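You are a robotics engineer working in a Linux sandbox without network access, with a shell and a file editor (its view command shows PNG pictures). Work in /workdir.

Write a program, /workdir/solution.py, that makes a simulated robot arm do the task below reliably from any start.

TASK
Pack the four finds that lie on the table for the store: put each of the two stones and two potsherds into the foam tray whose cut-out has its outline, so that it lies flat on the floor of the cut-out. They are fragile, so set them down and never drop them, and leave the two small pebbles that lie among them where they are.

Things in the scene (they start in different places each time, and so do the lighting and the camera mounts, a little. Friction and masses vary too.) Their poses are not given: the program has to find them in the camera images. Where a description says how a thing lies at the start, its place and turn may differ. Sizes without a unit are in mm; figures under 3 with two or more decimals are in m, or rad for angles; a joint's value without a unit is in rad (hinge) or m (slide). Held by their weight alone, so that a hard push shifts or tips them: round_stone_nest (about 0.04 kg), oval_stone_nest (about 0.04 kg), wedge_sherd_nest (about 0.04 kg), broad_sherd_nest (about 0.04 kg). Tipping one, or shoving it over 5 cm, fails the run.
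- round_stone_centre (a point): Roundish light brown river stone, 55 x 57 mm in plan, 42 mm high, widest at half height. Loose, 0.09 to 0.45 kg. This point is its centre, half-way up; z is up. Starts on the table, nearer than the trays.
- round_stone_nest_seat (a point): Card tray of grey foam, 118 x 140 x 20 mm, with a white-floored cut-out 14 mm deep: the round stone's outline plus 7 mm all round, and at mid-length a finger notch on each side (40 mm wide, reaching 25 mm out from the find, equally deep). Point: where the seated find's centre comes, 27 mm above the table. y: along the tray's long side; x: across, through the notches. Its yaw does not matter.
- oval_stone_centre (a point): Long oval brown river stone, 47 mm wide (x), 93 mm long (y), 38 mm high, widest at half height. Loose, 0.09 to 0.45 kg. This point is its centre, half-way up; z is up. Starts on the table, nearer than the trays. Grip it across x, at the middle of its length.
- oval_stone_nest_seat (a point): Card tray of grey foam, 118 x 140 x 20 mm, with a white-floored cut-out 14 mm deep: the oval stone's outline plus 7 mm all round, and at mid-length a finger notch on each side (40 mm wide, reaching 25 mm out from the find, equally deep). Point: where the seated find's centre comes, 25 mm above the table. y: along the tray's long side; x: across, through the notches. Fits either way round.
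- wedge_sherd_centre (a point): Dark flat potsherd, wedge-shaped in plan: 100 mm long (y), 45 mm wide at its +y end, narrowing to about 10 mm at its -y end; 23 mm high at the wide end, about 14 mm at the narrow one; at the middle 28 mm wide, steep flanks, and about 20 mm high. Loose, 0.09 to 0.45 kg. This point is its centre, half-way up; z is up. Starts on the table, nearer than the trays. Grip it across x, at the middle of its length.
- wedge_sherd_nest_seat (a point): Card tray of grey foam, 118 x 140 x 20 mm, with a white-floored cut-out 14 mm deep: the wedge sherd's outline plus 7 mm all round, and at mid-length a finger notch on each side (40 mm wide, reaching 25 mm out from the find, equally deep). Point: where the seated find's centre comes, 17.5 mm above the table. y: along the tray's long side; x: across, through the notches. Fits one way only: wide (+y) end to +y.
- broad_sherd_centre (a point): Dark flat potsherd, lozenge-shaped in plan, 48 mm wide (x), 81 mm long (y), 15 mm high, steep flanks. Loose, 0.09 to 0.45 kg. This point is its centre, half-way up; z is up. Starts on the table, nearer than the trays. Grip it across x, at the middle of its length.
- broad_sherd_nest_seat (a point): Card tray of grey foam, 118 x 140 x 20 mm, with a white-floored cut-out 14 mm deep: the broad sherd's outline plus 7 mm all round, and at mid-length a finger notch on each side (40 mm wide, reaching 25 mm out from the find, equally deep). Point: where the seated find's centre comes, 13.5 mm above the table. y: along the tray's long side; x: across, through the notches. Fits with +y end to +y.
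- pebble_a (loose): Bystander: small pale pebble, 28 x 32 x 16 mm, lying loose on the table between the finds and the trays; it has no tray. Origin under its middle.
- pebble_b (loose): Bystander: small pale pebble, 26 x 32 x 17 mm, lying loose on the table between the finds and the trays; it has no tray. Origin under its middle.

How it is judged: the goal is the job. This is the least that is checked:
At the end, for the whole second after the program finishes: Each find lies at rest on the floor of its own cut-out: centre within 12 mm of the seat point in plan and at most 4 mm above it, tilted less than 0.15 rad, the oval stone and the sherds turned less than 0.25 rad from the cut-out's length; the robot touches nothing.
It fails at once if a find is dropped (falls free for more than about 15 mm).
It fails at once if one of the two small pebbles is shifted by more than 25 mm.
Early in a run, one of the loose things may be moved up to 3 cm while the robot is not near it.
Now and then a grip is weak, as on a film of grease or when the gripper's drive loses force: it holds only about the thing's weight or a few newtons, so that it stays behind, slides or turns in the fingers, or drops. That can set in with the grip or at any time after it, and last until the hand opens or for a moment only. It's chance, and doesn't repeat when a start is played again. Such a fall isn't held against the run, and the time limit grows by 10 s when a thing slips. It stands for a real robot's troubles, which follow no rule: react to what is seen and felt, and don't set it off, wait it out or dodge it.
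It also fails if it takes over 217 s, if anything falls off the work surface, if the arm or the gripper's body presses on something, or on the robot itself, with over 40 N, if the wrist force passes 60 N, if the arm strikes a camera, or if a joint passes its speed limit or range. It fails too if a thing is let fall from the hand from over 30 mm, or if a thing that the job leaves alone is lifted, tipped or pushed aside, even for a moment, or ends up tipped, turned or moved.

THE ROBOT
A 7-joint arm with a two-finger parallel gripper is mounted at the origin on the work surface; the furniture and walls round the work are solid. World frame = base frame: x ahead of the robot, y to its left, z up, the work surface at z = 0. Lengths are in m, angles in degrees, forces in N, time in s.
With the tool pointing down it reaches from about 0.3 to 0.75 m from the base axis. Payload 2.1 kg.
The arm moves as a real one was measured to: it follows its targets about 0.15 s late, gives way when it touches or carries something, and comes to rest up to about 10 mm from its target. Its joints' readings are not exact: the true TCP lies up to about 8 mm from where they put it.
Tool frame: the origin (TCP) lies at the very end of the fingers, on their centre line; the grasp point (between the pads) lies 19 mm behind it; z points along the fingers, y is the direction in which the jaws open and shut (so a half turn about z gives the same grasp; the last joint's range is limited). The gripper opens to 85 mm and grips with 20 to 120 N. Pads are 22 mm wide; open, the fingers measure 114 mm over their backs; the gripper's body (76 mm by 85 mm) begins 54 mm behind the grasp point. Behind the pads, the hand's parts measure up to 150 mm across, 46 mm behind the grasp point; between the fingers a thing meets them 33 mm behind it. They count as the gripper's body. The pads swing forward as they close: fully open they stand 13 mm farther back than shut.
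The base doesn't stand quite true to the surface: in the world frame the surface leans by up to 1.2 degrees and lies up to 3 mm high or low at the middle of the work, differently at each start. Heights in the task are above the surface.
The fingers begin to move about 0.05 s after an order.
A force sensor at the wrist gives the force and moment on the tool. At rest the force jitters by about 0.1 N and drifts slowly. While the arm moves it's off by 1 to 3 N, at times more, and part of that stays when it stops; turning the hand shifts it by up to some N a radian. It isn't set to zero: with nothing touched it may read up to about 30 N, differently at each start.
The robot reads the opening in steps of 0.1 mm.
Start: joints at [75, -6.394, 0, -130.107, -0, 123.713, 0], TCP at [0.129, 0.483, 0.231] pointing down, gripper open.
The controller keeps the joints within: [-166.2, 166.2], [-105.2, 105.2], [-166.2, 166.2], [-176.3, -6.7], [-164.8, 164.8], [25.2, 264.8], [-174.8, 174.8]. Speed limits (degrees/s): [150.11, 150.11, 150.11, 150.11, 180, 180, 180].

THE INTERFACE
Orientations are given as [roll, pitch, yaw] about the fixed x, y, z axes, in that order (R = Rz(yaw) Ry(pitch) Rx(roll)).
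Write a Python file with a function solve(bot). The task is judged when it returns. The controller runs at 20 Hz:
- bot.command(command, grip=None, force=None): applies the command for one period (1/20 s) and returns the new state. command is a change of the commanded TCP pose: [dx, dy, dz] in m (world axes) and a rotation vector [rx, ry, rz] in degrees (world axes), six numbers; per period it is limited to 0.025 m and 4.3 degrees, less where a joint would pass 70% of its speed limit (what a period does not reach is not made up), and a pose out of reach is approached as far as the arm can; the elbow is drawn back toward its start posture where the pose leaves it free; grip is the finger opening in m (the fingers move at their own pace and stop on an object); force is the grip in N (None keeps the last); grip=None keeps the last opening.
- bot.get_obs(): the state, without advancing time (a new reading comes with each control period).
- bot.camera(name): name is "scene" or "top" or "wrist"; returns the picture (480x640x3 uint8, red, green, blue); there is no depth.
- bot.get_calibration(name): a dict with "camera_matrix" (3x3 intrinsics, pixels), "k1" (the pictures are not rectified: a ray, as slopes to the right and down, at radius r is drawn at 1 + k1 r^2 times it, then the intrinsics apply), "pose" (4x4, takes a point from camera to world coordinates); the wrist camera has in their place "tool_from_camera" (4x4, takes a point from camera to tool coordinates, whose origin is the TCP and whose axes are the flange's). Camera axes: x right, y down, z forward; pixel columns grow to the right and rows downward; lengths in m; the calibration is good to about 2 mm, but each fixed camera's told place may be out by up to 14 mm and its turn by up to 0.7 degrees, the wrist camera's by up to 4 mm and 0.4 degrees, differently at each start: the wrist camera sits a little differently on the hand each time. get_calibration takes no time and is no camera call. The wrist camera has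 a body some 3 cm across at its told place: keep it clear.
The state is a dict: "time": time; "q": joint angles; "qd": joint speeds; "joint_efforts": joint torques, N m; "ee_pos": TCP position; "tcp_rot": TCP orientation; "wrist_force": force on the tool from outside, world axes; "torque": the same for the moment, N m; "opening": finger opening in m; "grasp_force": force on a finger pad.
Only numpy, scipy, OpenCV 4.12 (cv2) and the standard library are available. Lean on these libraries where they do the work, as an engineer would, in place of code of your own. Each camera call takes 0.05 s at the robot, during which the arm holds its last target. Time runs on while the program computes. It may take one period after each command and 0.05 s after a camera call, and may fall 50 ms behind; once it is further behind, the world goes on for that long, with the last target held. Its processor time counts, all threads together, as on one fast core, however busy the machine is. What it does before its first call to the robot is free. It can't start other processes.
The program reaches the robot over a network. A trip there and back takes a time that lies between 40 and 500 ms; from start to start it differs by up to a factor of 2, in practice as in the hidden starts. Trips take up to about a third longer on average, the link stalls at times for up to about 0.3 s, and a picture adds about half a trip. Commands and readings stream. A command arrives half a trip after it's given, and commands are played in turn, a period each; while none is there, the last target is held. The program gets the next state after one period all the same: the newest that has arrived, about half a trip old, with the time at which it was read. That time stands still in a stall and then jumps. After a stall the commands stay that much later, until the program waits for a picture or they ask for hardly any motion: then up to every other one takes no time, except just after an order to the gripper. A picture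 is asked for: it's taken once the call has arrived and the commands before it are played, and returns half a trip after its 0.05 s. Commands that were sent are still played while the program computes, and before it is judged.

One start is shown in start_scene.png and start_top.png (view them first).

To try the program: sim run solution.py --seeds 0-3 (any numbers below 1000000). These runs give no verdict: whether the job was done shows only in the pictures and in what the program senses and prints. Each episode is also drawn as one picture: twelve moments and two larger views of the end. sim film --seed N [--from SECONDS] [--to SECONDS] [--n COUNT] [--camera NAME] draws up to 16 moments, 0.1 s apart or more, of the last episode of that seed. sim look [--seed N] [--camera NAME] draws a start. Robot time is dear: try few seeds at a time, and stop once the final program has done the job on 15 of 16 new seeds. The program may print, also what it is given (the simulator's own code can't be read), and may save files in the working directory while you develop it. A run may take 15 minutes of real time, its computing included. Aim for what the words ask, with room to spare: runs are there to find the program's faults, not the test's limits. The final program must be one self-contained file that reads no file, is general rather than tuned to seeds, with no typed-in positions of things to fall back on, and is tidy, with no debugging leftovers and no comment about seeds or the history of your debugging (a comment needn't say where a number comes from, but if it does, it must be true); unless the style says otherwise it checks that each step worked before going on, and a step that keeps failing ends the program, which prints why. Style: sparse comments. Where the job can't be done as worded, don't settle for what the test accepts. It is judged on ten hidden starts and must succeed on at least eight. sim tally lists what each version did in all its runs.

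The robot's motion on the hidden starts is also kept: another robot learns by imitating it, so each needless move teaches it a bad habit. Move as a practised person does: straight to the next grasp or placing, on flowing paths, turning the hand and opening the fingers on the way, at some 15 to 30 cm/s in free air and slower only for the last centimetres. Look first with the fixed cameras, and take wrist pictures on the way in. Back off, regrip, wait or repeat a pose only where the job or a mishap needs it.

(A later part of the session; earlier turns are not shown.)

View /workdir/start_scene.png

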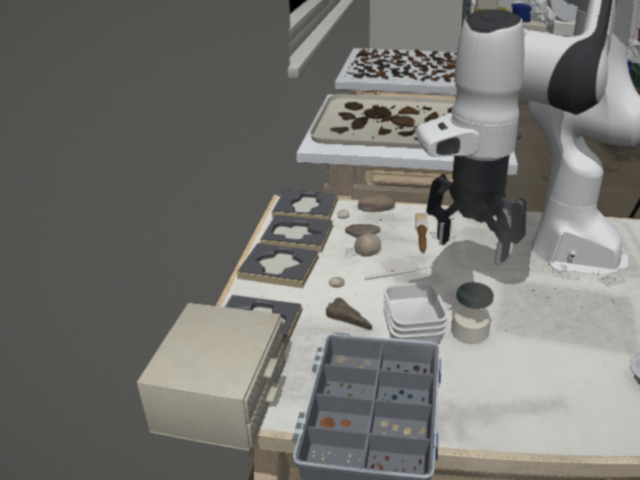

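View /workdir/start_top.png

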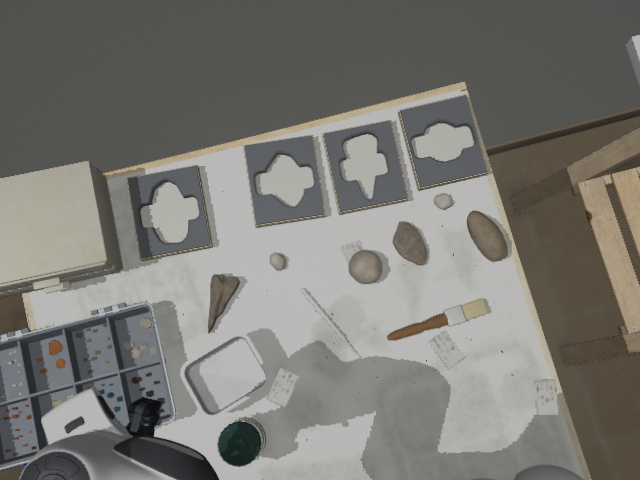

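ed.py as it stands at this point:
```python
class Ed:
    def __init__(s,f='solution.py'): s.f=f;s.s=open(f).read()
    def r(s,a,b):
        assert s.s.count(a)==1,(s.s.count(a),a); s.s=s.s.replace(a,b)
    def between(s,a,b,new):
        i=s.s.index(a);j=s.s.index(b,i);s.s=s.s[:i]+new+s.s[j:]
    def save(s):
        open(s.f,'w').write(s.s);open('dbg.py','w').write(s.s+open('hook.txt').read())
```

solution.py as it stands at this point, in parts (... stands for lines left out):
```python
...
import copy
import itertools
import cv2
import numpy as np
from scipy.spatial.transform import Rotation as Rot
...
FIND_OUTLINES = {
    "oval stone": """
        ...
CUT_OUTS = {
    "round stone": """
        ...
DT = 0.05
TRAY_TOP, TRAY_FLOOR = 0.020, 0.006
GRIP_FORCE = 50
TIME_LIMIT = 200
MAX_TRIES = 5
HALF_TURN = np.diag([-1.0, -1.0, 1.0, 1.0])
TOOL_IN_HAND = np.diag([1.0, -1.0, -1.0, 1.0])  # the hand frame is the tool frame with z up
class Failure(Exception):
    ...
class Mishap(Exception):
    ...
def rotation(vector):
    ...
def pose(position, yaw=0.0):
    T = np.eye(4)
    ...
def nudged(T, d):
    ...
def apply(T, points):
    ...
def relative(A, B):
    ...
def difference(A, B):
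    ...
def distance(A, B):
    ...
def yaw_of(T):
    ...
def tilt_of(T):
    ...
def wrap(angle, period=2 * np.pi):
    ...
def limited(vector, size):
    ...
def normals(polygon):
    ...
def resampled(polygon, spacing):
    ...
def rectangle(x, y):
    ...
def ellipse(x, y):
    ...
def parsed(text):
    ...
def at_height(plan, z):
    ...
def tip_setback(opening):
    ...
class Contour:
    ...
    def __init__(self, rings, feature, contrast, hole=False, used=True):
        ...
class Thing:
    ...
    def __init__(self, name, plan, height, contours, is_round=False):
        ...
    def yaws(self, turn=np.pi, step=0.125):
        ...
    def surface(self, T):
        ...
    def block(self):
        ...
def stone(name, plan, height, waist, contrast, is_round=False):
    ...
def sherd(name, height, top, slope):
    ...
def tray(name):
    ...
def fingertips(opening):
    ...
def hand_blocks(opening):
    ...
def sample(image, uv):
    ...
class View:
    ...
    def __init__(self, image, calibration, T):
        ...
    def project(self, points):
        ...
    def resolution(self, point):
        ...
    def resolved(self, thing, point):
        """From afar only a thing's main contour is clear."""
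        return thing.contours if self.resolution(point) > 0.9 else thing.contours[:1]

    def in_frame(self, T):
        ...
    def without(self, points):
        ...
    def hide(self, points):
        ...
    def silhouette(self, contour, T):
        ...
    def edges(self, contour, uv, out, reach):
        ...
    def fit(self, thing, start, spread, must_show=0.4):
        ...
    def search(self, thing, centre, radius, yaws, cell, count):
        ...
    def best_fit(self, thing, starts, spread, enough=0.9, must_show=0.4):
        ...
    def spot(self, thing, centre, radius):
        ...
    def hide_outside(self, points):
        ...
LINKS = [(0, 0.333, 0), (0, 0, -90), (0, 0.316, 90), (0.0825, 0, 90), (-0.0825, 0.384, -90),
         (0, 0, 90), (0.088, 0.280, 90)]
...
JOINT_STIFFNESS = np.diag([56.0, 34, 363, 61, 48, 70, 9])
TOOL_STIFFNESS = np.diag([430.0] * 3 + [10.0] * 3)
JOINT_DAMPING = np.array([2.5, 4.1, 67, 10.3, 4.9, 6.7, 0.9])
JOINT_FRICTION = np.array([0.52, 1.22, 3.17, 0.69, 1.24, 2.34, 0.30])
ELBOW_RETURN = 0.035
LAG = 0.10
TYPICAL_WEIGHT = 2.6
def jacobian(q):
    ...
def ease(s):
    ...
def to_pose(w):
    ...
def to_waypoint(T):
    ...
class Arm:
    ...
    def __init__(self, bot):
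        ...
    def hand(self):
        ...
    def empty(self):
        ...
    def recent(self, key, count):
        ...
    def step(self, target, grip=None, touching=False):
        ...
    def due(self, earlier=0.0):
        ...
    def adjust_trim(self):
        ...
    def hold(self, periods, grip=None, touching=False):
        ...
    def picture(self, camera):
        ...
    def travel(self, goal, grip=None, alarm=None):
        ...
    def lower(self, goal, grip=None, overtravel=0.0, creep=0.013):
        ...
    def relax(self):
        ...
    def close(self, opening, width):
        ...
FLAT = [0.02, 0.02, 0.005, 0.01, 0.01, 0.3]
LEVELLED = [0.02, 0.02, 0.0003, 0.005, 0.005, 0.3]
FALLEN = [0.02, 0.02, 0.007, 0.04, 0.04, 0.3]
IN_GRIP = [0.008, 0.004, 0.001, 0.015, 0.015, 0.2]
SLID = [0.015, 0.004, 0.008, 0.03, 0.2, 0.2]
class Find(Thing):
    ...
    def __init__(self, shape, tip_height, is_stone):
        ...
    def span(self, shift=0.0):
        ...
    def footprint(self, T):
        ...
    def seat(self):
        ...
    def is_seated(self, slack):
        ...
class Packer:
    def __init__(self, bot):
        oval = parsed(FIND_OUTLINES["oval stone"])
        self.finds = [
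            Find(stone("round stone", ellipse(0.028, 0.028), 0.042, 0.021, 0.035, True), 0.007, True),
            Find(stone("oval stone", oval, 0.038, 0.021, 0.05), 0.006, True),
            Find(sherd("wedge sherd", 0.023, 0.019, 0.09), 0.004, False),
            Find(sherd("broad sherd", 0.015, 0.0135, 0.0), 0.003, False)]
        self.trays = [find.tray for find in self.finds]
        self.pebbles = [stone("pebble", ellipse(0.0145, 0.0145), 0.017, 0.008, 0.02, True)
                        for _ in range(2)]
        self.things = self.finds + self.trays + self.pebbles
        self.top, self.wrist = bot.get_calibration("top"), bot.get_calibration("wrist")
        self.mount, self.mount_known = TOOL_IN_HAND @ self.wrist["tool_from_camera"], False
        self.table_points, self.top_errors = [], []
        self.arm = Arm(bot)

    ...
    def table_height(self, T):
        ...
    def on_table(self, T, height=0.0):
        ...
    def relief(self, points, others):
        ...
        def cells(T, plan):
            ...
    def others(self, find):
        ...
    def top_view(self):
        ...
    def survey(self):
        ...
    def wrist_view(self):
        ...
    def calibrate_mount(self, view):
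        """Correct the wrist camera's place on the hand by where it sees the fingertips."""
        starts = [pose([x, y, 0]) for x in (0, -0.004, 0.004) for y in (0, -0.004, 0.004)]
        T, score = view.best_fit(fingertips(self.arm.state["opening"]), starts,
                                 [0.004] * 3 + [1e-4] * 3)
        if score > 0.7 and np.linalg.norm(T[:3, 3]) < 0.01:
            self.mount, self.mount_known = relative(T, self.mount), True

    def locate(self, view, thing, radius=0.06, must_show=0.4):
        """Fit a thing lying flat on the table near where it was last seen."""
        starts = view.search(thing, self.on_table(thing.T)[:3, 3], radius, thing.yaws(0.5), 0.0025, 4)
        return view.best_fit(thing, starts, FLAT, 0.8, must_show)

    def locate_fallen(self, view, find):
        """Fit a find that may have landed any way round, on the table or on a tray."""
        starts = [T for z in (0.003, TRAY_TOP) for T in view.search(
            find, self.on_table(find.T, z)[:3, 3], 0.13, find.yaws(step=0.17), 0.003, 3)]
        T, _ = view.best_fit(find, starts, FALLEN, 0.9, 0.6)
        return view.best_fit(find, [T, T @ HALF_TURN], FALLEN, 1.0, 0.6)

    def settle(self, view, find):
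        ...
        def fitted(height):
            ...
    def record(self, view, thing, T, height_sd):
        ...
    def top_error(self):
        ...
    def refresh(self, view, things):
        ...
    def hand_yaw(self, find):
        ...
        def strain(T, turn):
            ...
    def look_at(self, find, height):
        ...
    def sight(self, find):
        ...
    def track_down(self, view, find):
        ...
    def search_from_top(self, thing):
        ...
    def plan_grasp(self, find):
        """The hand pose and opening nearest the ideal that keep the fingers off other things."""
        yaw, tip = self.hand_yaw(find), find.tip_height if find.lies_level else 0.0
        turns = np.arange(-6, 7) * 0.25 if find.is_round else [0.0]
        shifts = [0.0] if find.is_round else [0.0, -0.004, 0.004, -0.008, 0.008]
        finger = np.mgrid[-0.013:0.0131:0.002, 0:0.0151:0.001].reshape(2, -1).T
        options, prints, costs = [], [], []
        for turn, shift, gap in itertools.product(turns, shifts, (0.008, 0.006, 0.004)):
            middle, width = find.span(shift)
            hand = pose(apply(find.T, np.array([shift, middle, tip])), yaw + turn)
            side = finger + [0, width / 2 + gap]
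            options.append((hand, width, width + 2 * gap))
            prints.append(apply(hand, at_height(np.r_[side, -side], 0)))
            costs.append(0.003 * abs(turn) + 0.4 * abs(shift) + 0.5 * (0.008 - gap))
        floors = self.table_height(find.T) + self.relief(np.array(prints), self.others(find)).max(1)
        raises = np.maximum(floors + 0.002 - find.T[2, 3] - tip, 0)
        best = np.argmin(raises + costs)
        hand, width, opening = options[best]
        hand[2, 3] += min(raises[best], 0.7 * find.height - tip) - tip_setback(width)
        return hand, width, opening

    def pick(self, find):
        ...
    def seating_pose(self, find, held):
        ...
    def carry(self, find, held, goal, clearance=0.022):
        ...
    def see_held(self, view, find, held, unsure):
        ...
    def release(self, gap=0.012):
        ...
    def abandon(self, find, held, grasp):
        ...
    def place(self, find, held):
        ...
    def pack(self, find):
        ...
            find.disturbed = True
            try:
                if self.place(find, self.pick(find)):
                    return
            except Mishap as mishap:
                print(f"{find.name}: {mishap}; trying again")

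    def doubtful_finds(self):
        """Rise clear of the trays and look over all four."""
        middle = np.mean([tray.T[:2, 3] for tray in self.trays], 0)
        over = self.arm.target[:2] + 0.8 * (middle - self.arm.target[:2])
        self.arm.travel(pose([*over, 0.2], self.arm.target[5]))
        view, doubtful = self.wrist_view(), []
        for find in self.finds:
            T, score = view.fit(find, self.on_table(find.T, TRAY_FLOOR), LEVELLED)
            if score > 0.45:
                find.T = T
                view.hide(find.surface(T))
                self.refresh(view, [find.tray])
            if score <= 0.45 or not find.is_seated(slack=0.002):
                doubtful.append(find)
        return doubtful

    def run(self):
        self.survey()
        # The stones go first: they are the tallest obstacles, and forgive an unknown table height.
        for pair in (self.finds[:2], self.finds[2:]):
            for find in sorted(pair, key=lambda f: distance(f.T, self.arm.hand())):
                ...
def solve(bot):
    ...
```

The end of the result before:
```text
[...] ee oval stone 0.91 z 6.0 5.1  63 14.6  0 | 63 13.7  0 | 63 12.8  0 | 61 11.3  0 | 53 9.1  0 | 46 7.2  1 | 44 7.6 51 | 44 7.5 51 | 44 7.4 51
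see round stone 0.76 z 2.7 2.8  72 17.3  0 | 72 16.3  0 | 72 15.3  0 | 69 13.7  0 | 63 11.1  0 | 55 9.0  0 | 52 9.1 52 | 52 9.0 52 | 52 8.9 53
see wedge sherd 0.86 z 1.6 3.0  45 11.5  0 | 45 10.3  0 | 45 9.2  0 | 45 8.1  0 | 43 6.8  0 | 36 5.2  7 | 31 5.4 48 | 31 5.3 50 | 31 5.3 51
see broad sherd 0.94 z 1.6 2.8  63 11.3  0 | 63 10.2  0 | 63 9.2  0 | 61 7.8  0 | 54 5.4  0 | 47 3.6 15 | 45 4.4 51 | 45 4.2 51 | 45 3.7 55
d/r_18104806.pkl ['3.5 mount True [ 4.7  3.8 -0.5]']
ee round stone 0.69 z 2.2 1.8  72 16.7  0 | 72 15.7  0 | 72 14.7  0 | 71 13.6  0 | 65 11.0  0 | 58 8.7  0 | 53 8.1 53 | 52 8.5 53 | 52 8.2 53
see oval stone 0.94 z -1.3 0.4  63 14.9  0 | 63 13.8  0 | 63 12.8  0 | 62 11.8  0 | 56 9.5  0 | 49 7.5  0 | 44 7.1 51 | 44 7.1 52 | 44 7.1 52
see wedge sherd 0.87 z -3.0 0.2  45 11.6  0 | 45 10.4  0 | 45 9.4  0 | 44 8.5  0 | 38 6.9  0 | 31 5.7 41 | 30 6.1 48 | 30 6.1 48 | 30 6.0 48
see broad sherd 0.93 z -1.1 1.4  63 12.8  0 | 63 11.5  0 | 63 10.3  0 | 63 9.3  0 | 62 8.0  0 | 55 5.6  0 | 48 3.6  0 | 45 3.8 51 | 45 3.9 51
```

```bash
cd /workdir; python3 - <<'E'
from ed import *
e=Ed()
e.r("True), 0.007, True)","True), 0.011, True)");e.r("0.05), 0.006, True)","0.05), 0.010, True)")
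e.r("0.09), 0.004, False","0.09), 0.008, False");e.r("0.0), 0.003, False","0.0), 0.006, False")
e.r("floors + 0.002 - find","floors + 0.005 - find")
e.r("self.resolution(point) > 0.9","self.resolution(point) > 0.72")
e.between("    def doubtful_finds","    def run(",'''    def doubtful_finds(self):
        """Rise clear of the trays and look over all four."""
        places = np.array([tray.T[:2, 3] for tray in self.trays])
        middle = (places.min(0) + places.max(0)) / 2
        self.arm.travel(pose([*middle, 0.21], self.arm.target[5]))
        view, doubtful = self.wrist_view(), []
        for find in self.finds:
            T, score = self.locate(view, find, 0.025, height=TRAY_FLOOR)
            if score > 0.45:
                find.T = T
                self.refresh(view.without(find.surface(T)), [find.tray])
            if score <= 0.45 or not find.is_seated(slack=0.002):
                doubtful.append(find)
        return doubtful

''')
e.between("    def locate(self","    def locate_fallen",'''    def locate(self, view, thing, radius=0.06, must_show=0.4, height=0.0):
        """Fit a thing lying flat near where it was last seen."""
        centre = self.on_table(thing.T, height)[:3, 3]
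        starts = view.search(thing, centre, radius, thing.yaws(0.5), 0.0025, 4)
        return view.best_fit(thing, starts, LEVELLED if height else FLAT, 0.8, must_show)

''')
e.save()
E
cat > replay.py <<'E'
import sys,pickle,io,contextlib,re
src=open('dbg.py').read().replace("pickle.dump(L,open(n,'wb'));print(n)","pickle.dump(L,open('rp.pkl','wb'))")
class Bot:
    def __init__(s,L): s.L=L;s.i=0;s.p=0;s.st=L['cmd'][0][3]|{'time':0.}
    def get_calibration(s,n): return s.L['cal'][n]
    def get_obs(s): return s.st
    def camera(s,n):
        if s.p>=len(s.L['pics']): raise SystemExit
        p=s.L['pics'][s.p];s.p+=1;s.i=p['n'];s.st=p['st'];return p['im']
    def command(s,*a):
        lim=s.L['pics'][s.p]['n'] if s.p<len(s.L['pics']) else len(s.L['cmd'])
        if s.i<lim: s.st=s.L['cmd'][s.i][3];s.i+=1
        return s.st
for f in sys.argv[1:]:
    g={};exec(src,g);print(f)
    try: g['solve'](Bot(pickle.load(open(f,'rb'))))
    except SystemExit: print('ran out')
E
git init -q . 2>/dev/null; sed -e 's/0.011, True/0.007, True/; s/0.010, True/0.006, True/; s/0.008, False/0.004, False/; s/0.006, False/0.003, False/; s/floors + 0.005/floors + 0.002/' -i dbg.py;  python3 replay.py d/r_189* | grep -E "seated|^d|ran|Error|Stop"; rm -rf .git
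```

```text
d/r_18900505.pkl
42.4 seated round stone True [ 1.3 -5.9] yaw 177.7
42.4 seated oval stone True [-1.1  1.3] yaw -2.2
42.4 seated wedge sherd True [ 1.1 -2.5] yaw -0.5
42.4 seated broad sherd True [0.3 1.7] yaw -2.3
All four finds are seated.
d/r_18903935.pkl
41.9 seated round stone True [-1.4 -2.1] yaw 164.8
41.9 seated oval stone True [ 0.8 -2.8] yaw 3.3
41.9 seated wedge sherd True [-0.7  1.9] yaw 1.6
41.9 seated broad sherd True [-2.3 -1.8] yaw 0.1
All four finds are seated.
d/r_18905761.pkl
41.8 seated round stone True [-0.2 -0.5] yaw -26.8
41.8 seated oval stone True [-1.4 -3.3] yaw -3.6
41.8 seated wedge sherd True [-0.7 -2.8] yaw -0.1
41.8 seated broad sherd True [ 0.6 -5.3] yaw 1.4
All four finds are seated.
d/r_18930151.pkl
42.2 seated round stone True [2.  1.5] yaw 166.7
42.2 seated oval stone False [  1.5 -12.7] yaw -7.8
42.2 seated wedge sherd True [-0.9 -3.3] yaw 1.2
42.2 seated broad sherd True [-2.1 -2. ] yaw 0.6
44.7 seated oval stone True [ 0.5 -3. ] yaw -1.2
All four finds are seated.
```

```bash
cd /workdir; python3 - <<'E'
from ed import *
e=Ed()
e.r("np.hypot(*lie[:2, 3]) < 0.009 and (self.is_round or abs(turn) < 0.2)","centred and (self.is_round or abs(turn) < 0.2)")
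e.r("        return room > -slack","        centred = np.hypot(*lie[:2, 3]) < 0.008 + slack\n        return room > -slack")
e.r("slack=0.002","slack=0.003")
e.save()
open('inj.txt','w').write('''
_solve2=solve
def solve(bot):
    import random
    class B:
        n=0;k=0;at=None;done=0
        def __getattr__(s,a): return getattr(bot,a)
        def command(s,c,grip=None,force=None):
            o=bot.get_obs();holding=o['grasp_force']>30 and o['opening']>.01
            if holding:
                if s.n==0:
                    s.k+=1;s.at=random.randint(14,50) if s.k%2 and s.done<4 else None
                s.n+=1
                if s.n==s.at: print('INJECT at',s.n,o['time'],o['ee_pos'].round(3));s.w=o['opening']+.012;s.t=5;s.done+=1
            elif o['grasp_force']<1 and s.n>5: s.n=0
            if getattr(s,'t',0): s.t-=1;grip=s.w if s.t else 0.
            return bot.command(c,grip,force)
    _solve2(B())
''')
E
cat dbg.py inj.txt > drop_test.py; sim run drop_test.py --seeds 40,42,43
```

```text
seed 40: ran (78.04 s, 1.96 s of it while the program computed)
  peaks (forces smoothed over 0.04 s; joint_speed as a share of its limit): {'wrist_N': 16.62, 'joint_speed': 0.39}
  printed:
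    0.4 survey trip 0.40 [0.82, 0.94, 0.86, 0.94, 0.88, 0.96, 0.92, 0.94, 0.89, 0.71]
    3.4 mount True [1.1 3.4 1.1]
    3.4 see round stone 0.76 z 1.5 1.2 off [26.8 19.3]
    5.6   grip 51.2 52 [ 0.4 -1.   1. ]
    INJECT at 30 6.9833 [0.41  0.317 0.078]
    7.7   ALARM 38.8
    round stone: it slipped in the fingers; trying again
    9.3 fallen 0.73 [432.2 207.2  -6. ] 180
    11.2 fallen 0.66 [444.1 209.8   1.9] 180
    11.2 settle [444.3 209.8   1.2] True
    13.3   grip 49.5 52 [ 1.6 -3.8 -3.6]
    15.9   held [0.64, 0.8] (array([-4.3,  2. , 12.8]), array([-0., -0., -0.]))
    15.9 see round stone tray 0.90 z 2.7 2.6 off [ 4. -7.]
    17.3   down True [-0.2 -1.3 11.1] [ 0.  -0.2 -0. ]
    18.6   held [0.83, 0.82] (array([-0. ,  0.1,  0.3]), array([-0. , -0. , -8.6]))
    18.6 see round stone tray 0.87 z 7.1 4.7 off [-8.8 -4. ]
    19.8   down True [ 0.4 -0.3  9.3] [ 0.4 -0.2 -0.4]
    21.7 fallen 0.73 [618.8  37.5   4.3] -12
    21.7 settle [617.4  37.8  10.7] True
    21.7 seated round stone True [-1.7 -1.1] yaw -23.1
    23.8 see oval stone 0.87 z 4.8 3.8 off [-5.3  1.9]
    25.8   grip 43.8 52 [-0.3  0.8 -2.5]
    INJECT at 24 26.875 [0.442 0.137 0.056]
    27.6   ALARM 31.3
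    oval stone: it slipped in the fingers; trying again
    29.3 fallen 0.93 [ 4.441e+02  2.128e+02 -1.000e-01] 5
    30.8 fallen 0.87 [451.4 216.4   4.4] 4
    30.8 settle [451.3 216.5   3.4] True
    33.0   grip 43.8 52 [-0.3  0.9 -2.6]
    35.7   held [0.94] (array([-0.7,  0.6,  0.4]), array([ 0. , -0.3,  2.3]))
    35.7 see oval stone tray 0.90 z 1.8 1.8 off [0.9 1.7]
    37.1   down True [-0.3 -1.   1.2] [0.2 0.2 0.3]
    40.5 see broad sherd 0.96 z 1.7 2.8 off [ 2.  -4.9]
    42.5   grip 44.7 52 [ 0.7 -1.3 -1.6]
    INJECT at 18 43.2583 [0.373 0.201 0.022]
    44.0   ALARM 32.1
    broad sherd: it slipped in the fingers; trying again
    46.0 fallen 0.94 [4.109e+02 2.225e+02 2.000e-01] -19
    47.4 fallen 0.93 [ 4.127e+02  2.203e+02 -3.000e-01] -18
    47.4 settle [411.9 220.6   2.9] True
    49.7   grip 44.6 51 [ 1.7 -1.  -1.9]
    51.8   held [0.93] (array([-1.9,  0.5, -0.5]), array([-0.1,  0.1, -2. ]))
    51.8 see broad sherd tray 0.92 z 2.1 2.8 off [ 19.5 -14.3]
    53.6   down True [-0.5 -1.5 -1.8] [-0.1 -0.   0.2]
    57.0 see wedge sherd 0.92 z 1.6 3.8 off [-0.4 -9.4]
    59.0   grip 29.5 48 [-0.3 -0.6 -1.4]
    INJECT at 20 59.8833 [ 0.473 -0.011  0.044]
    60.6   ALARM 17.0
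    wedge sherd: it slipped in the fingers; trying again
    62.3 fallen 0.92 [482.5  37.1   0.5] -3
    63.7 fallen 0.87 [485.6  37.2   1.4] -1
    63.7 settle [484.7  36.9   3.7] True
    65.8   grip 28.3 48 [4.2 1.5 2.5]
    68.0   held [0.79] (array([ 0.3,  0.4, -0.8]), array([ 0.4,  0.4, -0.7]))
    68.0 see wedge sherd tray 0.86 z 2.8 3.5 off [ 43.7 -17.5]
    69.4   held [0.82] (array([ 0.8,  0.4, -0.9]), array([0.3, 0.5, 0.8]))
    69.4 see wedge sherd tray 0.91 z -1.5 2.4 off [-1.5  4.4]
    71.2   down True [-2.4  0.8 -2.1] [ 0.1 -0.  -0. ]
    73.8 seated round stone False [  5. -14.] yaw -22.2
    73.8 seated oval stone True [ 1.3 -8.2] yaw 0.5
    73.8 seated wedge sherd True [4.7 0.3] yaw -0.9
    73.8 seated broad sherd True [-0.4 -2.7] yaw 1.2
    76.4 fallen 0.71 [625.9  41.3   1.1] -12
    76.4 settle [624.3  40.9   9.2] True
    76.4 seated round stone True [-0.8 -1.2] yaw -23.2
    All four finds are seated.
    d/r_19465633.pkl
seed 42: ran (81.65 s, 1.86 s of it while the program computed)
  peaks (forces smoothed over 0.04 s; joint_speed as a share of its limit): {'wrist_N': 20.45, 'joint_speed': 0.41}
  printed:
    0.4 survey trip 0.40 [0.86, 0.87, 0.83, 0.96, 0.93, 0.95, 0.94, 0.95, 0.86, 0.75]
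    4.1 mount True [ 1.2  2.3 -1.7]
    4.1 see oval stone 0.91 z 4.9 4.2 off [3.7 9.8]
    6.2   grip 43.6 51 [ 0.3 -0.6  0.8]
    7.3   ALARM 0.0
    oval stone: it slipped in the fingers; trying again
    8.9 fallen 0.92 [406.4 235.8   2.3] 13
    8.9 settle [405.9 235.5   4.1] True
    11.2   grip 43.9 52 [ 2.  -0.  -3.6]
    13.9   held [0.88] (array([4.9, 0.5, 0.6]), array([-0. , -0.2,  0.6]))
    13.9 see oval stone tray 0.91 z 9.1 8.4 off [-29.6   4.8]
    15.6   down True [-0.8 -0.1  1. ] [-0.1  0.1 -0.1]
    19.2 see round stone 0.84 z 3.7 4.4 off [ 5.6 -2.2]
    21.4   grip 52.7 53 [ 0.2 -0.5 -0.7]
    INJECT at 16 22.0583 [0.413 0.121 0.013]
    22.9   ALARM 40.3
    round stone: it slipped in the fingers; trying again
    24.6 fallen 0.92 [422.1 109.2   0.6] 180
    26.1 fallen 0.83 [427.5 111.    3.8] 0
    26.1 settle [427.3 110.9   4.3] True
    28.3   grip 52.5 53 [ 1.4  0.1 -2.3]
    30.7   held [0.79] (array([ 0.4, -0.6, -0.2]), array([-0.,  0., -0.]))
    30.7 see round stone tray 0.83 z 2.6 2.8 off [11.1 -0.5]
    32.2   down True [-1.3 -1.   2. ] [-0.2 -0.   0.1]
    34.8 see broad sherd 0.89 z -1.0 1.5 off [ 2.1 -0.7]
    36.8   grip 44.6 51 [ 0.6 -0.6 -2.7]
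    38.0   ALARM 0.0
    broad sherd: it slipped in the fingers; trying again
    39.3 fallen 0.89 [471.7  -7.6  -3.5] 21
    39.3 settle [470.1  -8.3   1.5] True
    41.6   grip 44.4 51 [ 2.1  1.2 -3.2]
    INJECT at 27 42.675 [ 0.478 -0.003  0.058]
    43.5   ALARM 31.9
    broad sherd: it slipped in the fingers; trying again
    45.1 fallen 0.90 [4.87e+02 9.86e+01 2.00e-01] 7
    46.7 fallen 0.87 [494.7  96.8   1.1] 5
    46.7 settle [494.1  96.8   3. ] True
    49.6   grip 0.0 7 [ 9.5 -1.7  9.7]
    broad sherd: the grip is poor (0 mm, 7 N); trying again
    51.5 fallen 0.84 [485.4 115.6  -1.9] 30
    51.5 settle [483.8 115.    3.3] True
    54.0   grip 44.3 50 [ 3.2 -1.3 -3.1]
    56.0   held [0.9] (array([ 6.2,  0.6, -0.5]), array([-0.1,  0.2, -0.2]))
    56.0 see broad sherd tray 0.95 z 4.6 4.4 off [-2.6 -1.4]
    57.5   down True [-2.2 -0.2  0.4] [0.2 0.1 0.1]
    61.1 see wedge sherd 0.80 z 6.6 7.2 off [-1.7 -0. ]
    63.1   grip 29.7 48 [-0.7  0.1 -1.8]
    INJECT at 21 64.0417 [0.354 0.438 0.046]
    64.8   ALARM 17.2
    wedge sherd: it slipped in the fingers; trying again
    66.6 fallen 0.44 [397.8 348.    5.9] -17
    71.5 fallen 0.56 [400.7 354.    4.6] -17
    71.5 settle [400.  353.9   6.3] True
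    73.7   grip 29.5 48 [-1.4  0.2  0.7]
    75.9   held [0.51, 0.58] (array([ 0.6,  0.4, -0. ]), array([0. , 0. , 0.8]))
    75.9 see wedge sherd tray 0.96 z 6.1 6.3 off [-1.7  0.1]
    77.4   down True [-1. -2.  1.] [ 0.2  0.2 -0.2]
    79.9 seated round stone True [0.7 1.5] yaw -9.3
    79.9 seated oval stone True [-0.6 -6.3] yaw 1.1
    79.9 seated wedge sherd True [-1.6 -1.4] yaw 0.6
    79.9 seated broad sherd True [-2.7  0.6] yaw -2.5
    All four finds are seated.
    d/r_19477124.pkl
seed 43: ran (48.61 s, 1.77 s of it while the program computed)
  peaks (forces smoothed over 0.04 s; joint_speed as a share of its limit): {'wrist_N': 13.35, 'joint_speed': 0.39}
  printed:
    0.3 survey trip 0.40 [0.89, 0.93, 0.96, 0.98, 0.96, 0.98, 0.92, 0.96, 0.88, 0.9]
    3.2 mount True [ 4.4  0.8 -2.7]
    3.2 see round stone 0.81 z -0.0 -0.0 off [ 9.6 -0.3]
    5.4   grip 50.8 52 [1.2 0.5 0.8]
    7.8   held [0.7, 0.73] (array([-0.8, -0. ,  0.3]), array([ 0. , -0. , -8.6]))
    7.8 see round stone tray 0.91 z 4.1 3.5 off [-3.4 -2.2]
    INJECT at 49 8.3417 [0.551 0.327 0.054]
    9.1   down True [ 1.4 -0.9  7.1] [-0.  -0.3  0.2]
    10.9 fallen 0.87 [541.6 320.1   8. ] 170
    10.9 settle [541.4 319.9   9.4] True
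    10.9 seated round stone True [-4.  -1.3] yaw 154.1
    12.9 see oval stone 0.94 z 4.2 2.9 off [ 2.1 -3.6]
    14.9   grip 43.8 51 [ 1.2 -0.8 -1.7]
    INJECT at 25 16.0667 [0.411 0.21  0.086]
    16.8   ALARM 33.8
    oval stone: it slipped in the fingers; trying again
    18.3 fallen 0.89 [430.1 289.5   0.5] -1
    19.7 fallen 0.88 [438.9 293.7   3.8] -1
    19.7 settle [437.4 294.   13. ] False
    22.0   grip 43.9 52 [0.4 3.4 1.2]
    24.2   held [0.72, 0.91] (array([ 2. ,  0.6, -9.4]), array([ 0. , -1.7, -1. ]))
    24.2 see oval stone tray 0.91 z 3.4 3.3 off [ 2.7 -4.5]
    25.9   down True [-0.7 -0.4  1.5] [0.1 0.1 0. ]
    27.7 fallen 0.91 [508.6 467.1   8.2] 12
    27.7 settle [508.2 467.    9.2] True
    27.7 seated oval stone True [ 0.5 -2.2] yaw -0.9
    30.8 see wedge sherd 0.89 z 1.1 2.3 off [ 1.7 -3.6]
    32.8   grip 29.3 48 [-0.  -0.9 -1.2]
    INJECT at 31 34.1667 [0.51  0.073 0.054]
    35.0   held [] None
    wedge sherd: it slipped in the fingers; trying again
    36.3 fallen 0.90 [608.4  46.7   6.2] 19
    36.3 settle [608.   46.3   9.1] True
    36.3 seated wedge sherd True [-0.2  0.5] yaw 4.2
    38.4 see broad sherd 0.95 z 2.3 2.1 off [ 0.8 -0.6]
    40.4   grip 44.4 52 [ 3.5 -2.7  0.2]
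    42.9   held [0.81] (array([1.2, 0.5, 0.8]), array([ 0. , -0.2, -3.4]))
    42.9 see broad sherd tray 0.93 z 4.6 4.1 off [-1.9 -2.9]
    44.6   down True [-0.9  1.   0.1] [ 0.1 -0.   0.1]
    47.0 seated round stone True [-5.3 -2.9] yaw 155.3
    47.0 seated oval stone True [ 0.1 -5.8] yaw 1.2
    47.0 seated wedge sherd True [-0.2 -2.1] yaw 3.3
    47.0 seated broad sherd True [-1.5  1.3] yaw 0.2
    All four finds are seated.
    d/r_19390477.pkl
seed 40 drawn, picture: /workdir/pics/film_15_40.png
seed 42 drawn, picture: /workdir/pics/film_15_42.png
seed 43 drawn, picture: /workdir/pics/film_15_43.png
3 run
```

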